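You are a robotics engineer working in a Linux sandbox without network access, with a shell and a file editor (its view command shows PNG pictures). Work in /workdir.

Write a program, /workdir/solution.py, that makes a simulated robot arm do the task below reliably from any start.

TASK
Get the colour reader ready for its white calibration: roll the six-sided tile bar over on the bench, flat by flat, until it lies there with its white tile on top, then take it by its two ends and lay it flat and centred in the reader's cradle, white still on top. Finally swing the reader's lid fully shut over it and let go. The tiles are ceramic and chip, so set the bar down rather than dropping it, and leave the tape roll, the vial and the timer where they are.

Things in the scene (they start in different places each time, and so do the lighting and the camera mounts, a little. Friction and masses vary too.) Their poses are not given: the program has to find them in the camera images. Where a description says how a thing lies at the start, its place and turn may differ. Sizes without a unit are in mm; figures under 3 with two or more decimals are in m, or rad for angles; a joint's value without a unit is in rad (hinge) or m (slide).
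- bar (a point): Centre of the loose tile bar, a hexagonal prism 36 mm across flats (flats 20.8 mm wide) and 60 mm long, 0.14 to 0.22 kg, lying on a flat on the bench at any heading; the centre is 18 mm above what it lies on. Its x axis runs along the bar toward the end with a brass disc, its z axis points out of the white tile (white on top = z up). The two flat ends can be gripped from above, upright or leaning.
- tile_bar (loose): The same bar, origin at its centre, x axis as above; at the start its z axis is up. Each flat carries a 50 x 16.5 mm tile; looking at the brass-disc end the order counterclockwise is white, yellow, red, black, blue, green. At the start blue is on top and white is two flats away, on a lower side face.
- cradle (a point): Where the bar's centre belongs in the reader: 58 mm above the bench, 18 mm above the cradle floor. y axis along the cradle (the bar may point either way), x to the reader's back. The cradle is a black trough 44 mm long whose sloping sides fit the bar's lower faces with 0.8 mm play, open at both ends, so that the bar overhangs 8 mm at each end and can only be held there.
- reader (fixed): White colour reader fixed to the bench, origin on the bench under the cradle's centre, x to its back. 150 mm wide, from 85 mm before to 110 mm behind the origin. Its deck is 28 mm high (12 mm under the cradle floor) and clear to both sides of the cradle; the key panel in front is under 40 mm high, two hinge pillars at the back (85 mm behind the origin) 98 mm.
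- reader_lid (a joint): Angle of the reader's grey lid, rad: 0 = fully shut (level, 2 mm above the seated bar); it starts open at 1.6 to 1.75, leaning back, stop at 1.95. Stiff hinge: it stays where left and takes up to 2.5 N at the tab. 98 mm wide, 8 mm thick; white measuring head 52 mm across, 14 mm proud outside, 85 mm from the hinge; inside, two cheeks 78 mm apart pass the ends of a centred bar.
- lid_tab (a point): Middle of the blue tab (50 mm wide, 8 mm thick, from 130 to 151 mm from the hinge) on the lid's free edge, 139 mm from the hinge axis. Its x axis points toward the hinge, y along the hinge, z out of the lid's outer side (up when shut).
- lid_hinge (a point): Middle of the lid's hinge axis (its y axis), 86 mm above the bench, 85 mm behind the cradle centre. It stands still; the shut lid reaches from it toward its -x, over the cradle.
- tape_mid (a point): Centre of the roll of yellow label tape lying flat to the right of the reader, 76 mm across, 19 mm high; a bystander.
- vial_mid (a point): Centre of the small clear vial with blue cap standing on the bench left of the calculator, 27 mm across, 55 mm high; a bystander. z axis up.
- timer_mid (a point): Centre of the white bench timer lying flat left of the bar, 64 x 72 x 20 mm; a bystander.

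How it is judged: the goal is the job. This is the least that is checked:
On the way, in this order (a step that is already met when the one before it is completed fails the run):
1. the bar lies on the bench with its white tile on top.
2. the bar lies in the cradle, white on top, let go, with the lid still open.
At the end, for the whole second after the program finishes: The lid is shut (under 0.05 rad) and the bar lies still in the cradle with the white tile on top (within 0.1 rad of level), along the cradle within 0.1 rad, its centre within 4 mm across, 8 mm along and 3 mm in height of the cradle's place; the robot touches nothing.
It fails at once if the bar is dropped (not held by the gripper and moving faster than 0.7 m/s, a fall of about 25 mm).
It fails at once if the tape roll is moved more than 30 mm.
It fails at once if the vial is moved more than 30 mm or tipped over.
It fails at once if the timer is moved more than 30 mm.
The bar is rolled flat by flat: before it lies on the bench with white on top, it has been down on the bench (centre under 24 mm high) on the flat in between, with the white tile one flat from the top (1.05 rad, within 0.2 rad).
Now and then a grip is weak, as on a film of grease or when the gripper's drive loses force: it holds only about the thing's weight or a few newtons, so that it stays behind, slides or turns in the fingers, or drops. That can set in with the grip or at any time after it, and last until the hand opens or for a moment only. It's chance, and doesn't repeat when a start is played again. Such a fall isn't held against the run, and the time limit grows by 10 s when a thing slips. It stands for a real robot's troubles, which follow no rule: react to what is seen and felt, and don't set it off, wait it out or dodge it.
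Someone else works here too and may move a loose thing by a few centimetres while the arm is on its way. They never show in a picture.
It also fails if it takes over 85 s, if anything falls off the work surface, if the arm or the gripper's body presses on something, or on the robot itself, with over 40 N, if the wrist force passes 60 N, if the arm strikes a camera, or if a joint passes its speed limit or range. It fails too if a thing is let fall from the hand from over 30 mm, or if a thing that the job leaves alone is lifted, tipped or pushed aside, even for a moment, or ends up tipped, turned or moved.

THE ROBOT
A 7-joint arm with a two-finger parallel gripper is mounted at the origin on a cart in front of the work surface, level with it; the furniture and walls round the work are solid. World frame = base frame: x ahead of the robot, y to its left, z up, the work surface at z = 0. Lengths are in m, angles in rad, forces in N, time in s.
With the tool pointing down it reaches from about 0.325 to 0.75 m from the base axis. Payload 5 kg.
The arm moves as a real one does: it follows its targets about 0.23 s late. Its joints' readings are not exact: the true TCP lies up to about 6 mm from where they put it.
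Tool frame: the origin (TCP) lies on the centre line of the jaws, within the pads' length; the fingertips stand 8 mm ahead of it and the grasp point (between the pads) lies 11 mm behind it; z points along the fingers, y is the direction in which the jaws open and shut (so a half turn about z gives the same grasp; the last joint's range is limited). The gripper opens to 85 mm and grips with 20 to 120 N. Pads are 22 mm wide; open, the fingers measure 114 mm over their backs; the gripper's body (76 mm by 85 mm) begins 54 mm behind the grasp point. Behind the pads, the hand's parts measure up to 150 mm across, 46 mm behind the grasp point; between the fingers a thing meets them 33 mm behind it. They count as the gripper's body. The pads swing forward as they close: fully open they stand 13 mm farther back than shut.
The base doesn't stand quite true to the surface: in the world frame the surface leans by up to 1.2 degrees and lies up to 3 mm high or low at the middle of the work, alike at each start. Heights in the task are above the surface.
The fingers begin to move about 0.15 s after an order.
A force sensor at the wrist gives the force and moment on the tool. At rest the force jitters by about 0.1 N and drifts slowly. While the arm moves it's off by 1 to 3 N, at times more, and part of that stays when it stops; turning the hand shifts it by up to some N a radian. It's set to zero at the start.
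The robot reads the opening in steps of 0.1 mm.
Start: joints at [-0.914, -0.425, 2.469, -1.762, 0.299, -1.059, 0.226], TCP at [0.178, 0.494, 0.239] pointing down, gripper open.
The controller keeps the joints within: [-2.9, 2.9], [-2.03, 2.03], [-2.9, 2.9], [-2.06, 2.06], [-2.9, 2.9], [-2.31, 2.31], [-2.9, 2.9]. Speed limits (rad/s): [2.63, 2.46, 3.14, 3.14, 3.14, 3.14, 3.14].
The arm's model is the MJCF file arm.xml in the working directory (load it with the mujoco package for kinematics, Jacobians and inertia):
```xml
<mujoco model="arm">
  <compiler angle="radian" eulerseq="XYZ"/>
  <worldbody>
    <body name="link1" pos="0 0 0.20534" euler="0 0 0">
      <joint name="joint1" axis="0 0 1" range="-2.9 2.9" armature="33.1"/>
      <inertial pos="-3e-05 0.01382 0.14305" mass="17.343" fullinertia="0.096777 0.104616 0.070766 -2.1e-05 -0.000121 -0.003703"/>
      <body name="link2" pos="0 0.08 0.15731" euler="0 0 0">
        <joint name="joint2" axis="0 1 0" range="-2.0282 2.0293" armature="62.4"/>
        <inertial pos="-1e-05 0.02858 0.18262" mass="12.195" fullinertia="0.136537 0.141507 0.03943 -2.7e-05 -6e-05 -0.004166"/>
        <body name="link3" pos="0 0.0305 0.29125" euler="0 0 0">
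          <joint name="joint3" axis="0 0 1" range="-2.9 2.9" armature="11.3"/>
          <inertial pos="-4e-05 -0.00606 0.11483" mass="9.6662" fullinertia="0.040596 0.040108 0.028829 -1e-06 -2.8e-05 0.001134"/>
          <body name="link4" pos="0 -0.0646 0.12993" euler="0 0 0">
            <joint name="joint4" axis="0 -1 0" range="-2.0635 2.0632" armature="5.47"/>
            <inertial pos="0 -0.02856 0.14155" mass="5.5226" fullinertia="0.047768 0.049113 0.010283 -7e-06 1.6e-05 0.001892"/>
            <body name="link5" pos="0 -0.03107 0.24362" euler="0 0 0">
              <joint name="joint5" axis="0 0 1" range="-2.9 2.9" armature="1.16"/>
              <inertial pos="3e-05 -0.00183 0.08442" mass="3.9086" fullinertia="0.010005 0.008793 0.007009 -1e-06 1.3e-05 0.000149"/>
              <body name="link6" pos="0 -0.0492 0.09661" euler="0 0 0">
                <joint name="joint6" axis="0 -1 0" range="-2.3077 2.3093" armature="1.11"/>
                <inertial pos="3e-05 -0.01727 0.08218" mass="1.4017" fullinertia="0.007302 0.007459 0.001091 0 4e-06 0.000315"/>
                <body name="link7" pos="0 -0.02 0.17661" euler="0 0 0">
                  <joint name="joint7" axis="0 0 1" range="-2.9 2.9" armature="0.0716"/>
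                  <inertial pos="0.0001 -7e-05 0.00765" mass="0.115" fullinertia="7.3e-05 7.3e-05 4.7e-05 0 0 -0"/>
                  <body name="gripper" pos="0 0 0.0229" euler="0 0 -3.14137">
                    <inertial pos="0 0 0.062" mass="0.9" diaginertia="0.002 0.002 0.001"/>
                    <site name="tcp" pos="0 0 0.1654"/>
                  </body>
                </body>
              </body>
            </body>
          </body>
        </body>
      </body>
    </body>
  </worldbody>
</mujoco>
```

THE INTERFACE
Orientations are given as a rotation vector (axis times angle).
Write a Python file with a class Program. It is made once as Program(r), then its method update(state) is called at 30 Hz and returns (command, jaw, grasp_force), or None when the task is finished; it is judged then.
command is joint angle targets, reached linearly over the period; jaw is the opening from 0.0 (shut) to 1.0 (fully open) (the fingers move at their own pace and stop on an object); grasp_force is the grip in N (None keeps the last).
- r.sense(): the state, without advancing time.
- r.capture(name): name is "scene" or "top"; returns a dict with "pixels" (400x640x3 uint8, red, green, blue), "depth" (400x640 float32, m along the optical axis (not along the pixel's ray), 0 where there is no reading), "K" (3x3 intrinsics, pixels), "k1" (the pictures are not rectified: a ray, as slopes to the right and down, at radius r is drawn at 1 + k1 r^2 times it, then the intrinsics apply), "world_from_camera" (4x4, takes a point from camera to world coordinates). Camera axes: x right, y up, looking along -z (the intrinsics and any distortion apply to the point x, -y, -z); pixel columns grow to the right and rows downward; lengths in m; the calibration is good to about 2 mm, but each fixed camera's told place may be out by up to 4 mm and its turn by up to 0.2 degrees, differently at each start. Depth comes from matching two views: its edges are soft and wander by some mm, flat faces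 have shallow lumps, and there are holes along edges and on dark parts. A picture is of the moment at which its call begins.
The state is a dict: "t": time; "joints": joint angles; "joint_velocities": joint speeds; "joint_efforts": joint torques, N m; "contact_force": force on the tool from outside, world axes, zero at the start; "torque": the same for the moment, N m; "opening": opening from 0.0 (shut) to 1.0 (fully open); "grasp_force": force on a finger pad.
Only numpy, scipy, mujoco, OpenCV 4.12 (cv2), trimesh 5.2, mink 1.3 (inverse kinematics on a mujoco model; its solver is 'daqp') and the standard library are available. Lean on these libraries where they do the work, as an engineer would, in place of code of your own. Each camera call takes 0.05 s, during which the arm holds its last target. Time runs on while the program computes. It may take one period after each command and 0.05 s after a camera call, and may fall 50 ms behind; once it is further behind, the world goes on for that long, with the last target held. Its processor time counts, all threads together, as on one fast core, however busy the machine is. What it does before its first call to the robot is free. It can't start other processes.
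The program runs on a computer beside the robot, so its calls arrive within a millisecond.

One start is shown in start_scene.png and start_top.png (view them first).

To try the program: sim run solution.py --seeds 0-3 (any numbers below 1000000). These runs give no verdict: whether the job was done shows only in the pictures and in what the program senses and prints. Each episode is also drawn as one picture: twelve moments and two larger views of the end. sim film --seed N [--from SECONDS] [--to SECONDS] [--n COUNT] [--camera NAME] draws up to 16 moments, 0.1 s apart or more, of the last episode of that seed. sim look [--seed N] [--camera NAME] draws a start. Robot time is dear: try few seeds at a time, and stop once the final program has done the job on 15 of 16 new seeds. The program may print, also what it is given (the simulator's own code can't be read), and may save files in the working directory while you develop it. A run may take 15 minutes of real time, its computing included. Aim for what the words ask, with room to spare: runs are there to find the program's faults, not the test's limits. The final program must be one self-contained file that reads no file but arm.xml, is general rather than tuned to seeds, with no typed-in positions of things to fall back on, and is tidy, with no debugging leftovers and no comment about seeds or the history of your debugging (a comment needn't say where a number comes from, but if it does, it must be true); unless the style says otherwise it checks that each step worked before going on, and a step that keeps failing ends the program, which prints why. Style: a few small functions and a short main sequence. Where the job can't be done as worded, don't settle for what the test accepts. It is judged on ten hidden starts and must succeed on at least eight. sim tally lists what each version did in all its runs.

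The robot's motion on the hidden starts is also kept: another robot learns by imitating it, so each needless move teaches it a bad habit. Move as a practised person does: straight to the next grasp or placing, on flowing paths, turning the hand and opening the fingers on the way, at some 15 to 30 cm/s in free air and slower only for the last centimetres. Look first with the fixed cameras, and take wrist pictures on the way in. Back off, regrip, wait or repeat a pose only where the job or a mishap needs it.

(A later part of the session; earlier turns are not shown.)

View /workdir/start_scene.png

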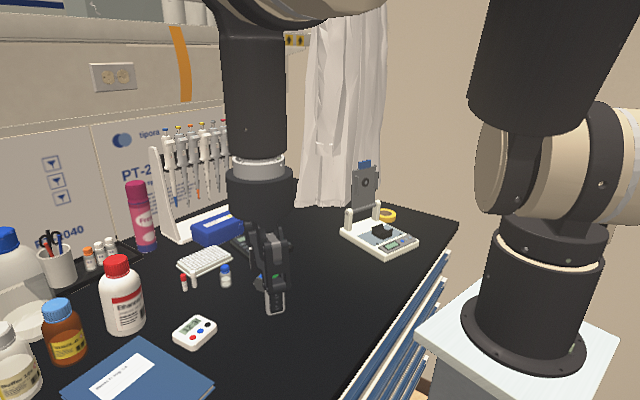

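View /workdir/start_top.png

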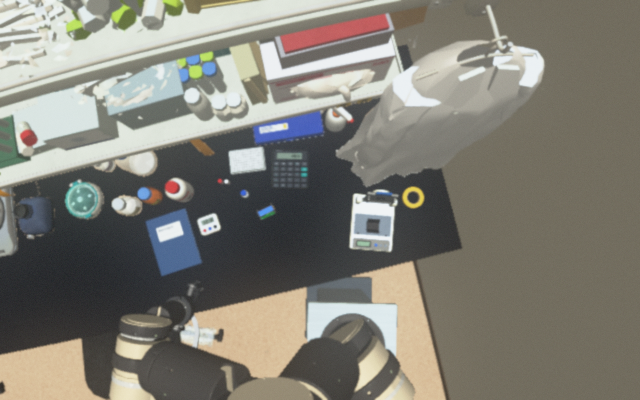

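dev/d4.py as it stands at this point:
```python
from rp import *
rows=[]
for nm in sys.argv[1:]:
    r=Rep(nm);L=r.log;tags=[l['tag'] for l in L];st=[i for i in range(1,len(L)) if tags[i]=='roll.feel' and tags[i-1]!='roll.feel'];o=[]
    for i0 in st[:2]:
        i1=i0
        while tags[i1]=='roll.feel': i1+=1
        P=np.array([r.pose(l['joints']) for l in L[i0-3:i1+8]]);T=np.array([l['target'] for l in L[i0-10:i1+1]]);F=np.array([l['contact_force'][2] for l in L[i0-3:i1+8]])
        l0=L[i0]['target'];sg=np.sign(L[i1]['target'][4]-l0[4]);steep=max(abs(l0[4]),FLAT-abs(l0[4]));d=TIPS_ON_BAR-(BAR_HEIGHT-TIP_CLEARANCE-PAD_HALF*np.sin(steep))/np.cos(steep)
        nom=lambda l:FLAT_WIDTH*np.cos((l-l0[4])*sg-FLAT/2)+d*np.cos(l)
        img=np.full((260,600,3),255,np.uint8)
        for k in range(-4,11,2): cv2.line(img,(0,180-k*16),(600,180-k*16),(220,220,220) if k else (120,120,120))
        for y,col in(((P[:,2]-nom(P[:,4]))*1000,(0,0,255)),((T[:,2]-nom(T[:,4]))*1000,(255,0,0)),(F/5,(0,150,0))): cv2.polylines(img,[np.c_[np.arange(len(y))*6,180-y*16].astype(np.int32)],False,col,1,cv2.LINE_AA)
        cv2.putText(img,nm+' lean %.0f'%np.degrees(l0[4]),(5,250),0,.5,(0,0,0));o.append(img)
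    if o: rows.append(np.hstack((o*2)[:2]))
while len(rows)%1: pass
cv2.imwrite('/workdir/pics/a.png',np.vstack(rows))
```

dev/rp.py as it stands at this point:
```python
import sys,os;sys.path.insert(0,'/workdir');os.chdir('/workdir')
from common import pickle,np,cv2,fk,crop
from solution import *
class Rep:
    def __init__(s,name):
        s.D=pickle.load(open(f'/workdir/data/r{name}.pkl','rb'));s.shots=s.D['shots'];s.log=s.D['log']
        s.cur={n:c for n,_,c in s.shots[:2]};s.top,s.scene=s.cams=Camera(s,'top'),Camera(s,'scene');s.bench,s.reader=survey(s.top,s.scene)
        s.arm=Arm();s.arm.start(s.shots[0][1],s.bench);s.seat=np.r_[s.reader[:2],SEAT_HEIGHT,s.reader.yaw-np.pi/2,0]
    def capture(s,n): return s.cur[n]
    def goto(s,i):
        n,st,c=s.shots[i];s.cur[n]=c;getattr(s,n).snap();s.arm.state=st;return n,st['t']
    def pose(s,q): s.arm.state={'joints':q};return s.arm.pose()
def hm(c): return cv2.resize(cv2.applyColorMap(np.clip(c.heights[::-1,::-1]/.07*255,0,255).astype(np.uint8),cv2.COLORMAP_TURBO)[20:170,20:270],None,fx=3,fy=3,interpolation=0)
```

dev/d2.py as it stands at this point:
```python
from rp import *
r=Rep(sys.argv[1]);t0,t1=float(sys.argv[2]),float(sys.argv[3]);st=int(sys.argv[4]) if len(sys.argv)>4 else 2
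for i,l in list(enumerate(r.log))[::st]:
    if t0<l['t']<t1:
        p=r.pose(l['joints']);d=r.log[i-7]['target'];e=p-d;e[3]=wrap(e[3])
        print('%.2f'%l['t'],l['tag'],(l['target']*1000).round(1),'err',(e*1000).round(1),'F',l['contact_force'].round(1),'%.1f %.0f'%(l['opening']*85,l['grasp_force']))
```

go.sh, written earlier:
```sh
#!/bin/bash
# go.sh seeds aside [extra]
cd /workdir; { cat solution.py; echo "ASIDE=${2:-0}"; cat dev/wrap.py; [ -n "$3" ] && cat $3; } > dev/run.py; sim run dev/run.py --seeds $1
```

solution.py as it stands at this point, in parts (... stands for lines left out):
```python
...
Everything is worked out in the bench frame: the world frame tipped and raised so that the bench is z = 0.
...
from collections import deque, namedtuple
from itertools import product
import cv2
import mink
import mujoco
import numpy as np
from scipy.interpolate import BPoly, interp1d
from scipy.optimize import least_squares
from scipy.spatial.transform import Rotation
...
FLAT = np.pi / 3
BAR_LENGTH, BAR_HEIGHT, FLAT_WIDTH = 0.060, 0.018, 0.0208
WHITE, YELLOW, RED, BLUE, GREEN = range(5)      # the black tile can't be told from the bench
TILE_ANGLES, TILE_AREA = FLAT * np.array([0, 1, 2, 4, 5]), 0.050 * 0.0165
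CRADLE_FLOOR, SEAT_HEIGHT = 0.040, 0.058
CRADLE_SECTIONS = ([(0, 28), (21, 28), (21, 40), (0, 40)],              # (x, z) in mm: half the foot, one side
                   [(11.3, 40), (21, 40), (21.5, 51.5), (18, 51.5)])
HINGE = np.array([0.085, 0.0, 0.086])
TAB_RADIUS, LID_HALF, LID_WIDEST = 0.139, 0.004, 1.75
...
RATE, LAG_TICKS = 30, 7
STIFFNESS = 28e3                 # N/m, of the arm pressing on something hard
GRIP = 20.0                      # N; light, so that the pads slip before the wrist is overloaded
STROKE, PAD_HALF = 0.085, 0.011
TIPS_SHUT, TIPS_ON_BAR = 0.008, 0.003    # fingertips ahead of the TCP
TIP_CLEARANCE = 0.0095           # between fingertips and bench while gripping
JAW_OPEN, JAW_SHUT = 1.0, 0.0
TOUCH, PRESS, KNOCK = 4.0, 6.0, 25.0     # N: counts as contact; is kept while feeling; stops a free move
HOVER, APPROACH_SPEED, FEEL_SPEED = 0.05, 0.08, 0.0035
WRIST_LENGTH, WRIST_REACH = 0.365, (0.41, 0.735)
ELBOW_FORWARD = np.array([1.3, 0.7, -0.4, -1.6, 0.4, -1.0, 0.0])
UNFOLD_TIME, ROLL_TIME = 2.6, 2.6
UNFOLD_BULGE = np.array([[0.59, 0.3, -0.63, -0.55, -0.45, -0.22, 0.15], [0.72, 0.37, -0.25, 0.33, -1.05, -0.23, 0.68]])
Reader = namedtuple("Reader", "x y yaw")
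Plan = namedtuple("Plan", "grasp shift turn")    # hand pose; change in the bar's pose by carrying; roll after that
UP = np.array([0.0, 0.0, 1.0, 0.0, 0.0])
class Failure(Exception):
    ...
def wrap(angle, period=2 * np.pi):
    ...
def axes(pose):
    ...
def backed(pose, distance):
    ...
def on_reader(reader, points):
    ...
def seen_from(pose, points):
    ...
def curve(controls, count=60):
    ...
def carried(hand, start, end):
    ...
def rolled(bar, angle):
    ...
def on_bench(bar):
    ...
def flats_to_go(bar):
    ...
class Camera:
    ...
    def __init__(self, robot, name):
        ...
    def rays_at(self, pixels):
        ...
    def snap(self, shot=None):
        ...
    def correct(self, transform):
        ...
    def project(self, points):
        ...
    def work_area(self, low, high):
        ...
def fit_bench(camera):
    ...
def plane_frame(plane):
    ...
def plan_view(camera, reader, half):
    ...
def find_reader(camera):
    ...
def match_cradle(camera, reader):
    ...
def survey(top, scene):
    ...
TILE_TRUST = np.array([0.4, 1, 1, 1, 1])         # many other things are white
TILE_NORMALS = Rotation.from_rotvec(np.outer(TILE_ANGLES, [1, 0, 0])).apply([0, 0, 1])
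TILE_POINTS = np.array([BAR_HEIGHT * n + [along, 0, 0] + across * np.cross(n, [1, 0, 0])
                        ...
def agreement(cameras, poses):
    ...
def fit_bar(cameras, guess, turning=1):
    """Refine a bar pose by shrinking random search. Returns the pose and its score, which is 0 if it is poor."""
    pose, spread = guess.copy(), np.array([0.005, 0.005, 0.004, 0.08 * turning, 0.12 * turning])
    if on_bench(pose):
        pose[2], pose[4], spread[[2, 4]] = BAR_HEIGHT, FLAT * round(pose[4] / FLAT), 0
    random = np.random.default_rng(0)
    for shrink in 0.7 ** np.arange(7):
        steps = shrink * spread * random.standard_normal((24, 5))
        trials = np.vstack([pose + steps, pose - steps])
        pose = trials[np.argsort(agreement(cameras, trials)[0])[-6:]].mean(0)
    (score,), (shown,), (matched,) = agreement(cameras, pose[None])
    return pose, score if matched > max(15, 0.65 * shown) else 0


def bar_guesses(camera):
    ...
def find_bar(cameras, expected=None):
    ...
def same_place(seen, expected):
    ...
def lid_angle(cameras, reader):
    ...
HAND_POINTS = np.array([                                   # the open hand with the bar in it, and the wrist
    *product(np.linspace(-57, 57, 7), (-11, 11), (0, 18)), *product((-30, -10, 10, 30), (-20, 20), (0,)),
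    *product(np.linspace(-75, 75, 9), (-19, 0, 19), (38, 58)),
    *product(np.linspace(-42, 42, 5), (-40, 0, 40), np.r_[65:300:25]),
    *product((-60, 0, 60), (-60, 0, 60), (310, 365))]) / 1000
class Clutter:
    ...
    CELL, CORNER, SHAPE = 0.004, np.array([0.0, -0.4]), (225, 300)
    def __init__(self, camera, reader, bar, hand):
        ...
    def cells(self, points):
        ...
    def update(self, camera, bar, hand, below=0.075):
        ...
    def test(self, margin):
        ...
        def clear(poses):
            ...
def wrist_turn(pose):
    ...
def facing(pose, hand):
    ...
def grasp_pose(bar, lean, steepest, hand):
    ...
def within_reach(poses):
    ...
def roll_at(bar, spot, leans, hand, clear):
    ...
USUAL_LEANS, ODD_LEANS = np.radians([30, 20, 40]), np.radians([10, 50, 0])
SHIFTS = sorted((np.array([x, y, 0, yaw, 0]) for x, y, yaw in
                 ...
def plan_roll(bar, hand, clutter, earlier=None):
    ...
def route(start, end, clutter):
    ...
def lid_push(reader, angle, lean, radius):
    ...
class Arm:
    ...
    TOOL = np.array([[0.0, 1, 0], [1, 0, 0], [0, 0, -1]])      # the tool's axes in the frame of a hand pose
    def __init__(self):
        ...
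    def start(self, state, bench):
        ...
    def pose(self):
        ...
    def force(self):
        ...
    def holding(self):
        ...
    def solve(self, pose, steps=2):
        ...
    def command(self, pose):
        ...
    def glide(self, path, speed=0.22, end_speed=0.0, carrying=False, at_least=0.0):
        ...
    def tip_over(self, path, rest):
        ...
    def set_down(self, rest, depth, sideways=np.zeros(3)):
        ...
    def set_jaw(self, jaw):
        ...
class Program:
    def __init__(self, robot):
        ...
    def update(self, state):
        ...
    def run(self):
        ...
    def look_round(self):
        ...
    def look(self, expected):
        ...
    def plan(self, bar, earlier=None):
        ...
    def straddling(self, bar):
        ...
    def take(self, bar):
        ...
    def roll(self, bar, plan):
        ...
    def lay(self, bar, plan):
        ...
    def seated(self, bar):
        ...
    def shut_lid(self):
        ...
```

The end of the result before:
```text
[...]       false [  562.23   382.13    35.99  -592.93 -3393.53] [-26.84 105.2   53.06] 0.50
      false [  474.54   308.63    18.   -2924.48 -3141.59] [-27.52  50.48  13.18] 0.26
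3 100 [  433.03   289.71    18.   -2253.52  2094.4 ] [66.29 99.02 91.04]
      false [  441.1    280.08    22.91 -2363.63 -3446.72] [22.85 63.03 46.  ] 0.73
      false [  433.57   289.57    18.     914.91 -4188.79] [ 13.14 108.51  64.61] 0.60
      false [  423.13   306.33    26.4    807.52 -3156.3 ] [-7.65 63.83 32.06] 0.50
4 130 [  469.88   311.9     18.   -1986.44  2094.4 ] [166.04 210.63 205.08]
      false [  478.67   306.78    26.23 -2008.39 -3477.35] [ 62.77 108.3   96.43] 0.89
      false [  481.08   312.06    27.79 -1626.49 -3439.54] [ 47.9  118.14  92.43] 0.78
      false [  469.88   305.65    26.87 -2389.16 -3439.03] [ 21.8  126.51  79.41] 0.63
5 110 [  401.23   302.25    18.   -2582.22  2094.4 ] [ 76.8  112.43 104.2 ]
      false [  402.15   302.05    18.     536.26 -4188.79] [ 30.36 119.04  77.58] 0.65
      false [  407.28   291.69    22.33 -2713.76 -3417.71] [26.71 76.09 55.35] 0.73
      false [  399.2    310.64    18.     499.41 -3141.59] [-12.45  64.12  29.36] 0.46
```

```bash
cd /workdir; python - <<'E'
s=open('solution.py').read()
s=s.replace('''    if on_bench(pose):
        pose[2], pose[4], spread''','''    lying = on_bench(pose)
    if lying:
        pose[2], pose[4], spread''')
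s=s.replace("if matched > max(15, 0.65 * shown) else 0","if matched > max(12, 0.72 * shown) and on_bench(pose) == lying else 0")
open('solution.py','w').write(s)
E
dev/go.sh 0-2 0 | grep -v drawn; cd dev; python d4.py 49774 72602 14778
```

View /workdir/pics/a.png

```text
seed 0: ran (32.27 s, 0.14 s of it while the program computed)
  peaks (forces smoothed over 0.04 s; joint_speed as a share of its limit): {'wrist_N': 26.3, 'joint_speed': 0.55}
  printed:
    held [495, -24, 96, 1332, -2] seen-exp ([2, 7, -2, 9, -33], array([ 73., 125., 114.]))
    log 49774
      0.1 reader [497, -35, -238] bar [476, 389, 18, 1732, 2094] z0 -1
      2.8   look [476, 390, 18, 1723, 2094] diff [0, 1, 0, -9, 0] [116. 165. 155.]
      3.8   look [476, 390, 18, 1709, 2094] diff [-1, 0, 0, -14, 0] [107. 149. 144.]
      4.3 roll shift [0, 0, 0, -330, 0] lean -10
      7.8   tip_over None 2.6s maxF 17 touch 0.65 shift [0.  0.  4.7]
      7.9   set_down True 0.1s maxF 6 touch 1.00 shift [ 0.  0. -0.]
     10.3   look [452, 401, 18, 1398, 1047] diff [-3, 7, 0, 5, 0] [211. 231. 231.]
     10.7 roll shift [0, 0, 0, 0, 0] lean -20
     13.3   tip_over None 2.6s maxF 33 touch 0.82 shift [0. 0. 7.]
     13.4   set_down True 0.1s maxF 5 touch 1.00 shift [ 0.  0. -0.]
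     15.1   look [433, 405, 18, 1412, 0] diff [-2, 8, 0, 19, 0] [220. 245. 245.]
     15.6 lay
     22.8   set_down True 3.7s maxF 24 touch 0.71 shift [-1.5  0.4 -4.9]
     23.0   look [498, -36, 60, 1369, -162] diff [1, -1, 2, 37, -162] [53. 92. 87.]
     23.0   laid (along, across, z) [1, 1, 2]
     23.0 lid None
     30.2   set_down True 2.5s maxF 15 touch 0.06 shift [ 0.   0.  -7.8]
     30.9 DONE lid 0.02284190669856579
seed 1: ran (29.73 s, 0.07 s of it while the program computed)
  peaks (forces smoothed over 0.04 s; joint_speed as a share of its limit): {'wrist_N': 23.02, 'joint_speed': 0.57}
  printed:
    held [517, 30, 97, -1303, 3] seen-exp ([-9, 2, -2, 13, 64], array([46., 69., 67.]))
    log 72602
      0.1 reader [520, 22, 221] bar [454, 239, 18, -756, 2094] z0 -6
      2.8   look [454, 239, 18, -755, 2094] diff [0, 0, 0, 1, 0] [21. 43. 43.]
      3.7   look HIDDEN diff [0, 0, 0, 0, 0] [-1.  5.  5.]
      4.2 roll shift [-30, 0, 0, 660, 0] lean 10
      8.2   tip_over None 2.6s maxF 18 touch 0.46 shift [ 0.   0.  -1.8]
      8.3   set_down True 0.1s maxF 18 touch 1.00 shift [0.  0.  0.3]
     10.7   look [421, 272, 18, -81, 1047] diff [-4, 13, 0, 14, 0] [131. 170. 170.]
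     11.1 roll shift [0, 0, 0, 0, 0] lean 20
     13.7   tip_over None 2.6s maxF 24 touch 0.86 shift [0.  0.  5.7]
     13.8   set_down True 0.1s maxF 8 touch 1.00 shift [ 0.  0. -0.]
     15.5   look [422, 295, 18, -87, 0] diff [-6, 15, 0, 8, 0] [109. 133. 131.]
     16.1   look [422, 295, 18, -94, 0] diff [0, 0, 0, -6, 0] [101. 124. 123.]
     16.6 lay
     21.8   set_down True 2.2s maxF 25 touch 0.06 shift [-0.  -0.  -6.3]
     22.1   look [520, 26, 56, -1292, 36] diff [0, 4, -2, 57, 36] [48. 68. 66.]
     22.1   laid (along, across, z) [-4, 1, -2]
     22.1 lid 1.6613484949138368
     27.6   set_down True 1.0s maxF 18 touch 0.16 shift [ 0.   0.  -2.5]
     28.4 DONE lid 0.023443598640808003
seed 2: ran (4.17 s, 0.07 s of it while the program computed)
  peaks (forces smoothed over 0.04 s; joint_speed as a share of its limit): {'wrist_N': 1.06, 'joint_speed': 0.55}; upsets: ['tile_bar was moved 19 mm at 1.9 s']
  printed:
    Stopped: there is no room to roll the bar
    log 14778
      0.1 reader [479, -7, -196] bar [471, 327, 18, -2862, 2094] z0 -4
      2.8   look [488, 319, 18, -2930, 2094] diff [17, -8, 0, -68, 0] [169. 214. 211.]
3 run
```

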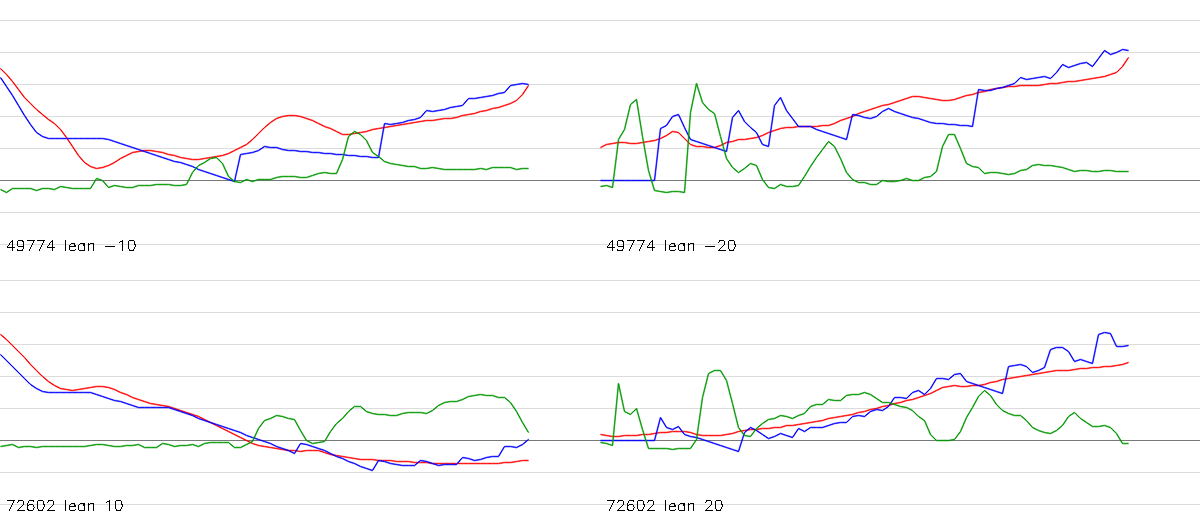

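```bash
cd /workdir/dev; cat > d5.py <<'E'
from rp import *
def hand_offset(cam,hand):
    L=seen_from(hand,cam.points.reshape(-1,3));k=(abs(L[:,2]-.14)<.02)&(np.hypot(L[:,0],L[:,1])<.06);L=L[k]
    if len(L)<100: return None
    A=axes(hand)[:2,:2]
    f=lambda e:np.hypot(*(L[:,:2]-e[:2]@A).T)-.041
    s=least_squares(f,np.zeros(2),loss='cauchy',f_scale=.0015)
    s2=least_squares(lambda e:f(e)-e[2],np.zeros(3),loss='cauchy',f_scale=.0015)
    return (s.x*1000).round(1),len(L),np.mean(abs(s.fun)<.003).round(2),(s2.x*1000).round(1)
for nm in sys.argv[1:]:
    r=Rep(nm);print(nm)
    for i,(n,st,_) in enumerate(r.shots[2:],2):
        r.goto(i)
        if n=='scene':
            h=r.arm.pose();b=find_bar(r.cams if r.shots[i-1][0]=='top' else [r.scene]);o=hand_offset(r.scene,h)
            print('  %.1f'%st['t'],(h*1000).round(),o,'along: hand',None if o is None else (o[0]@axes(h)[:2,0]).round(1),'bar',None if b is None else (seen_from(h,b[:3])*1000).round(1))
    L=r.log;t=np.array([l['t'] for l in L]);F=np.array([l['contact_force'] for l in L]);R=np.array([fk(l['joints'])[1] for l in L]);free=np.array([l['opening']>.8 for l in L])
    X=np.concatenate([R,np.tile(np.eye(3),(len(L),1,1))],2);tags=[l['tag'] for l in L]
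    k=np.linalg.lstsq(X[free].reshape(-1,6),F[free].ravel(),rcond=None)[0];print(' bias fit',k,np.std((F-X@k)[free],0))
    for i0 in [i for i in range(1,len(L)) if tags[i]=='roll.feel' and tags[i-1]!='roll.feel']:
        a=max(i for i in range(i0) if free[i]);b=min(i for i in range(i0,len(L)) if L[i]['opening']>.9);m=free&(t<t[a])
        k=np.linalg.lstsq(np.vstack([X[m].reshape(-1,6),np.eye(6)*.3]),np.r_[F[m].ravel(),np.zeros(6)],rcond=None)[0];print('   change',F[b]-F[a],'pred',(X[b]-X[a])@k)
E
python d5.py 49774 72602; python d2.py 49774 18 23.2 3
```

```text
49774
  2.9 [  476.   391.    76. -1383.  -172.] (array([2.6, 9.2]), 619, np.float64(0.9), array([-3.9, 11.8, -6.1])) along: hand -8.6 bar [  0.4   9.9 -57.3]
  3.9 [  477.   390.    23. -1418.  -175.] (array([3.4, 5.4]), 555, np.float64(0.88), array([-3.4,  8.2, -6.4])) along: hand -4.8 bar [ 0.1 -0.5 -5.2]
  10.3 [  458.   392.    18. -1754.  -334.] (array([3.3, 6.2]), 599, np.float64(0.85), array([-3.5,  8.4, -5.9])) along: hand -6.7 bar [-8.3 -6.6 -2.7]
  15.2 [  440.   395.    15. -1759.    27.] (array([3.3, 4.6]), 574, np.float64(0.92), array([ 0.3,  6.1, -2.9])) along: hand -5.1 bar [-9.1 -8.6  3.6]
  18.1 [  495.   -24.    91. -1810.     2.] (array([4.9, 3.9]), 342, np.float64(0.82), array([ 1.2,  8.7, -5.3])) along: hand -4.9 bar [-8.1 -0.   4.1]
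  23.1 [  494.   -41.    55. -1809.     3.] (array([5.4, 4.2]), 335, np.float64(0.83), array([ 1.9,  8.3, -4.7])) along: hand -5.4 bar [-6.3  2.1  4.5]
  30.9 [  451.   -22.   148. -1808.    16.] (array([3.4, 2.4]), 382, np.float64(0.82), array([-0.2,  7.5, -5.5])) along: hand -3.1 bar [ -3.6  -5.  -76.2]
 bias fit [ 6.88 -1.36  0.43 -1.65 -6.67  0.26] [0.52 0.47 0.55]
   change [-1.23 -1.6   6.17] pred [-2.39 -1.89  6.47]
   change [-0.59  0.35  6.3 ] pred [-0.85  0.07  6.85]
72602
  2.8 [ 435.  246.   76. -720.  143.] (array([-1.7,  5.7]), 572, np.float64(0.9), array([-5.8, 10. , -5.1])) along: hand -5.0 bar [ 18.3  -1.9 -58.1]
  3.8 [ 452.  238.   23. -755.  173.] (array([-2. ,  5.5]), 488, np.float64(0.9), array([-6. ,  9.9, -5.3])) along: hand -5.2 bar None
  10.7 [ 428.  257.   21. -101.  337.] (array([-1.9,  5.1]), 545, np.float64(0.84), array([-6.6, 10.2, -6. ])) along: hand -2.4 bar [-11.2  12.3  -7.7]
  15.6 [430. 280.  16. -99. -17.] (array([-0.7,  7.9]), 542, np.float64(0.92), array([-4.4, 10.8, -4.1])) along: hand -1.5 bar [-9.2 13.7  1.8]
  16.2 [423. 292.  12. -87.   0.] (array([-1.6,  7.1]), 561, np.float64(0.95), array([-3.5,  8.7, -2.2])) along: hand -2.2 bar [-1.2  3.   5.7]
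  18.6 [  517.    30.    92. -1303.     3.] (array([-0.7,  6.9]), 387, np.float64(0.81), array([-5.4, 11.5, -5.8])) along: hand -6.8 bar [-9.4 -9.   3.2]
  22.1 [  530.    19.    53. -1349.     2.] (array([1.2, 7.3]), 373, np.float64(0.87), array([-2.3, 10.6, -4.1])) along: hand -6.9 bar [-9.  -7.5  3.5]
  28.4 [  474.    12.   153. -1348.    17.] (array([0.1, 5.7]), 434, np.float64(0.88), array([-2.6,  9.2, -3.9])) along: hand -5.5 bar [ -1.2  -5.  -81.7]
 bias fit [-2.37  3.55 -3.5  -2.45  3.71 -3.51] [0.51 0.52 0.65]
   change [2.72 5.67 1.1 ] pred [ 2.6   7.15 -0.96]
   change [0.05 3.53 1.7 ] pred [0.34 3.78 1.84]
18.04 lay [  496.5   -34.4    87.8 -1808.9    -0. ] err [ 0.   3.   1.2 -3.7  2.9] F [ 5.5 -7.1 -1. ] 59.3 22
18.19 lay [  496.3   -36.5    84.4 -1809.      0.5] err [-0.  -0.2 -0.5 -0.3  0.6] F [ 4.6 -8.  -1.8] 59.3 22
18.29 lay [  495.9   -38.4    80.7 -1809.      1. ] err [-1.   0.9 -1.3  0.5 -2. ] F [ 5.7 -7.2 -1.4] 59.3 22
18.39 lay [  495.7   -39.8    76.6 -1809.      1.4] err [-0.6  1.1 -0.3  1.5 -1.1] F [ 5.4 -6.9 -0.8] 59.3 22
18.49 lay [  495.5   -40.8    72.3 -1809.      1.7] err [0.7 1.4 0.8 2.  1. ] F [ 5.6 -6.8 -1. ] 59.3 22
18.59 lay [  495.5   -41.3    68.2 -1809.      1.9] err [0.7 0.9 1.3 1.1 1.3] F [ 4.9 -6.6 -0.8] 59.3 22
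18.69 lay [  495.4   -41.5    64.8 -1809.      1.9] err [0.3 0.5 1.2 0.4 0.5] F [ 5.  -6.7 -1.5] 59.3 22
18.79 lay [  495.4   -41.6    62.3 -1809.      2. ] err [ 0.   0.3  0.9  0.1 -0.4] F [ 5.5 -6.7 -1. ] 59.3 22
18.89 lay [  495.4   -41.6    60.8 -1809.      2. ] err [-0.2  0.2  0.7  0.1 -1. ] F [ 5.9 -7.1 -1.3] 59.3 22
18.99 lay [  495.4   -41.7    60.2 -1809.      2. ] err [-0.3  0.2  0.6  0.2 -1.1] F [ 5.4 -7.5 -1.8] 59.3 22
19.09 lay.down [  495.4   -41.7    59.8 -1809.      2. ] err [-0.2  0.5  0.5  0.6 -0.9] F [ 5.4 -7.3 -1.6] 59.3 22
19.19 lay.down [  495.4   -41.7    59.5 -1809.      2. ] err [-0.1  0.7  0.3  0.7 -0.8] F [ 5.1 -6.5 -1.4] 59.3 22
19.29 lay.down [  495.4   -41.7    59.1 -1809.      2. ] err [-0.2  0.2  0.3 -0.2 -0.4] F [ 5.1 -6.8 -1.6] 59.3 22
19.39 lay.down [  495.4   -41.7    58.8 -1809.      2. ] err [-0.4 -0.4  0.3 -1.1 -0.3] F [ 5.1 -6.8 -1.7] 59.3 22
19.49 lay.down [  495.4   -41.7    58.4 -1809.      2. ] err [-0.5 -0.5  0.2 -1.4 -0.5] F [ 5.4 -7.  -1.5] 59.3 22
19.59 lay.down [  495.4   -41.7    58.1 -1809.      2. ] err [-0.3 -0.3  0.1 -0.8 -0.3] F [ 5.5 -6.5 -1.5] 59.3 22
19.69 lay.down [  495.4   -41.7    57.7 -1809.      2. ] err [-0.2 -0.1  0.  -0.3 -0.3] F [ 5.5 -6.7 -1.2] 59.3 22
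19.79 lay.down [  495.4   -41.7    57.4 -1809.      2. ] err [-0.1 -0.   0.  -0.1 -0.2] F [ 5.3 -6.5 -1.1] 59.3 22
19.89 lay.down [  495.4   -41.7    57.  -1809.      2. ] err [-0.1  0.   0.1 -0.  -0.1] F [ 5.2 -6.7 -1.2] 59.3 22
19.99 lay.down [  495.4   -41.7    56.7 -1809.      2. ] err [-0.  -0.   0.1 -0.  -0. ] F [ 5.6 -6.7 -1. ] 59.3 22
20.09 lay.down [  495.4   -41.7    56.3 -1809.      2. ] err [-0.  -0.   0.1 -0.   0. ] F [ 5.5 -6.6 -1.1] 59.3 22
20.19 lay.down [  495.4   -41.7    56.  -1809.      2. ] err [-0.2  0.   0.1 -0.1 -0.4] F [ 4.1 -6.3  0.3] 59.3 22
20.29 lay.down [  495.3   -41.6    56.4 -1809.      2. ] err [-0.3  0.   0.1 -0.2 -0.7] F [ 1.8 -5.8  2.2] 59.3 22
20.39 lay.down [  495.2   -41.6    56.1 -1809.      2. ] err [-0.5  0.   0.1 -0.3 -1.1] F [ 0.5 -5.5  3.7] 59.3 22
20.49 lay.down [  495.1   -41.6    56.4 -1809.      2. ] err [-0.4  0.  -0.3 -0.3 -1. ] F [ 0.3 -5.7  3.1] 59.3 23
20.59 lay.down [  495.    -41.6    56.1 -1809.      2. ] err [-0.3 -0.  -0.  -0.3 -0.8] F [ 0.5 -5.9  4. ] 59.3 23
20.69 lay.down [  495.    -41.6    55.7 -1809.      2. ] err [-0.3 -0.   0.3 -0.2 -0.6] F [ 1.2 -6.2  2.1] 59.3 22
20.79 lay.down [  494.9   -41.5    56.1 -1809.      2. ] err [-0.2 -0.  -0.1 -0.2 -0.4] F [ 0.5 -6.5  2.8] 59.3 22
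20.89 lay.down [  494.8   -41.5    55.8 -1809.      2. ] err [-0.2 -0.   0.2 -0.2 -0.4] F [ 0.2 -6.   3.8] 59.3 23
20.99 lay.down [  494.8   -41.5    56.1 -1809.      2. ] err [-0.1 -0.  -0.1 -0.1 -0.2] F [ 1.3 -6.7  1.8] 59.3 22
21.09 lay.down [  494.7   -41.5    55.9 -1809.      2. ] err [-0.  -0.1  0.  -0.1 -0.1] F [ 1.3 -6.4  2.6] 59.3 22
21.19 lay.down [  494.7   -41.5    56.1 -1809.      2. ] err [-0.  -0.  -0.2 -0.  -0.1] F [ 1.7 -6.8  2. ] 59.3 22
21.29 lay.down [  494.5   -41.4    56.  -1809.      2. ] err [ 0.1 -0.  -0.1 -0.   0.1] F [ 1.6 -6.5  2.1] 59.3 22
21.39 lay.down [  494.6   -41.5    55.5 -1809.      2. ] err [ 0.  -0.   0.3  0.   0.1] F [ 1.5 -6.5  2.2] 59.3 22
21.49 lay.down [  494.4   -41.4    55.9 -1809.      2. ] err [ 0.2 -0.  -0.1  0.1  0.2] F [ 1.8 -6.7  1.3] 59.3 22
21.59 lay.down [  494.4   -41.4    55.6 -1809.      2. ] err [0.2 0.  0.2 0.1 0.2] F [ 2.5 -6.5  1.3] 59.3 22
21.69 lay.down [  494.4   -41.4    55.2 -1809.      2. ] err [ 0.1  0.  -0.   0.1  0.3] F [ 2.6 -6.7  0.8] 59.3 22
21.79 lay.down [  494.3   -41.4    55.6 -1809.      2. ] err [0.2 0.  0.  0.1 0.4] F [ 1.9 -6.   2. ] 59.3 22
21.89 lay.down [  494.3   -41.4    55.2 -1809.      2. ] err [0.1 0.1 0.2 0.  0.1] F [ 1.4 -5.8  2.4] 59.3 22
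21.99 lay.down [  494.1   -41.3    55.7 -1809.      2. ] err [ 0.2  0.1 -0.3  0.1  0.1] F [ 1.3 -5.8  3. ] 59.3 22
22.09 lay.down [  494.1   -41.3    55.4 -1809.      2. ] err [0.2 0.1 0.1 0.1 0.2] F [ 0.3 -5.6  4. ] 59.3 23
22.19 lay.down [  494.1   -41.3    54.9 -1809.      2. ] err [0.2 0.1 0.5 0.1 0.3] F [ 1.  -6.2  1.1] 59.3 22
22.29 lay.down [  493.9   -41.3    55.4 -1809.      2. ] err [0.4 0.  0.  0.2 0.5] F [ 0.4 -6.1  2.9] 59.3 22
22.39 lay.down [  494.    -41.3    55.  -1809.      2. ] err [0.3 0.  0.3 0.2 0.6] F [ 1.9 -5.8  2. ] 59.3 22
22.49 lay.down [  494.    -41.3    54.6 -1809.      2. ] err [ 0.4  0.  -0.1  0.3  0.8] F [ 3.  -6.2  1.2] 59.3 22
22.59 lay.down [  493.9   -41.3    55.  -1809.      2. ] err [0.4 0.  0.1 0.2 0.8] F [ 2.8 -6.1  1.6] 59.3 22
22.69 lay.down [  493.9   -41.3    55.3 -1809.      2. ] err [ 0.3  0.   0.3 -0.   0.6] F [ 2.8 -2.1 22.3] 59.3 25
22.79 lay [  493.9   -41.3    55.2 -1809.      2. ] err [ 0.2  0.   0.7 -0.2  0.7] F [ 4.  -3.  14.3] 59.3 24
22.89 lay [  493.9   -41.3    55.2 -1809.      2. ] err [ 0.4  0.   0.  -0.   0.7] F [ 4.5 -4.3  8.9] 59.3 23
22.99 lay [  493.9   -41.3    55.2 -1809.      2. ] err [ 0.4 -0.  -0.1  0.4  0.8] F [ 5.5 -6.6  0.1] 69.8 0
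23.19 lid [  493.9   -41.3    55.5 -1809.      2. ] err [ 0.4 -0.2 -0.1  0.   0.9] F [ 5.4 -6.9  0.1] 85.0 0
```

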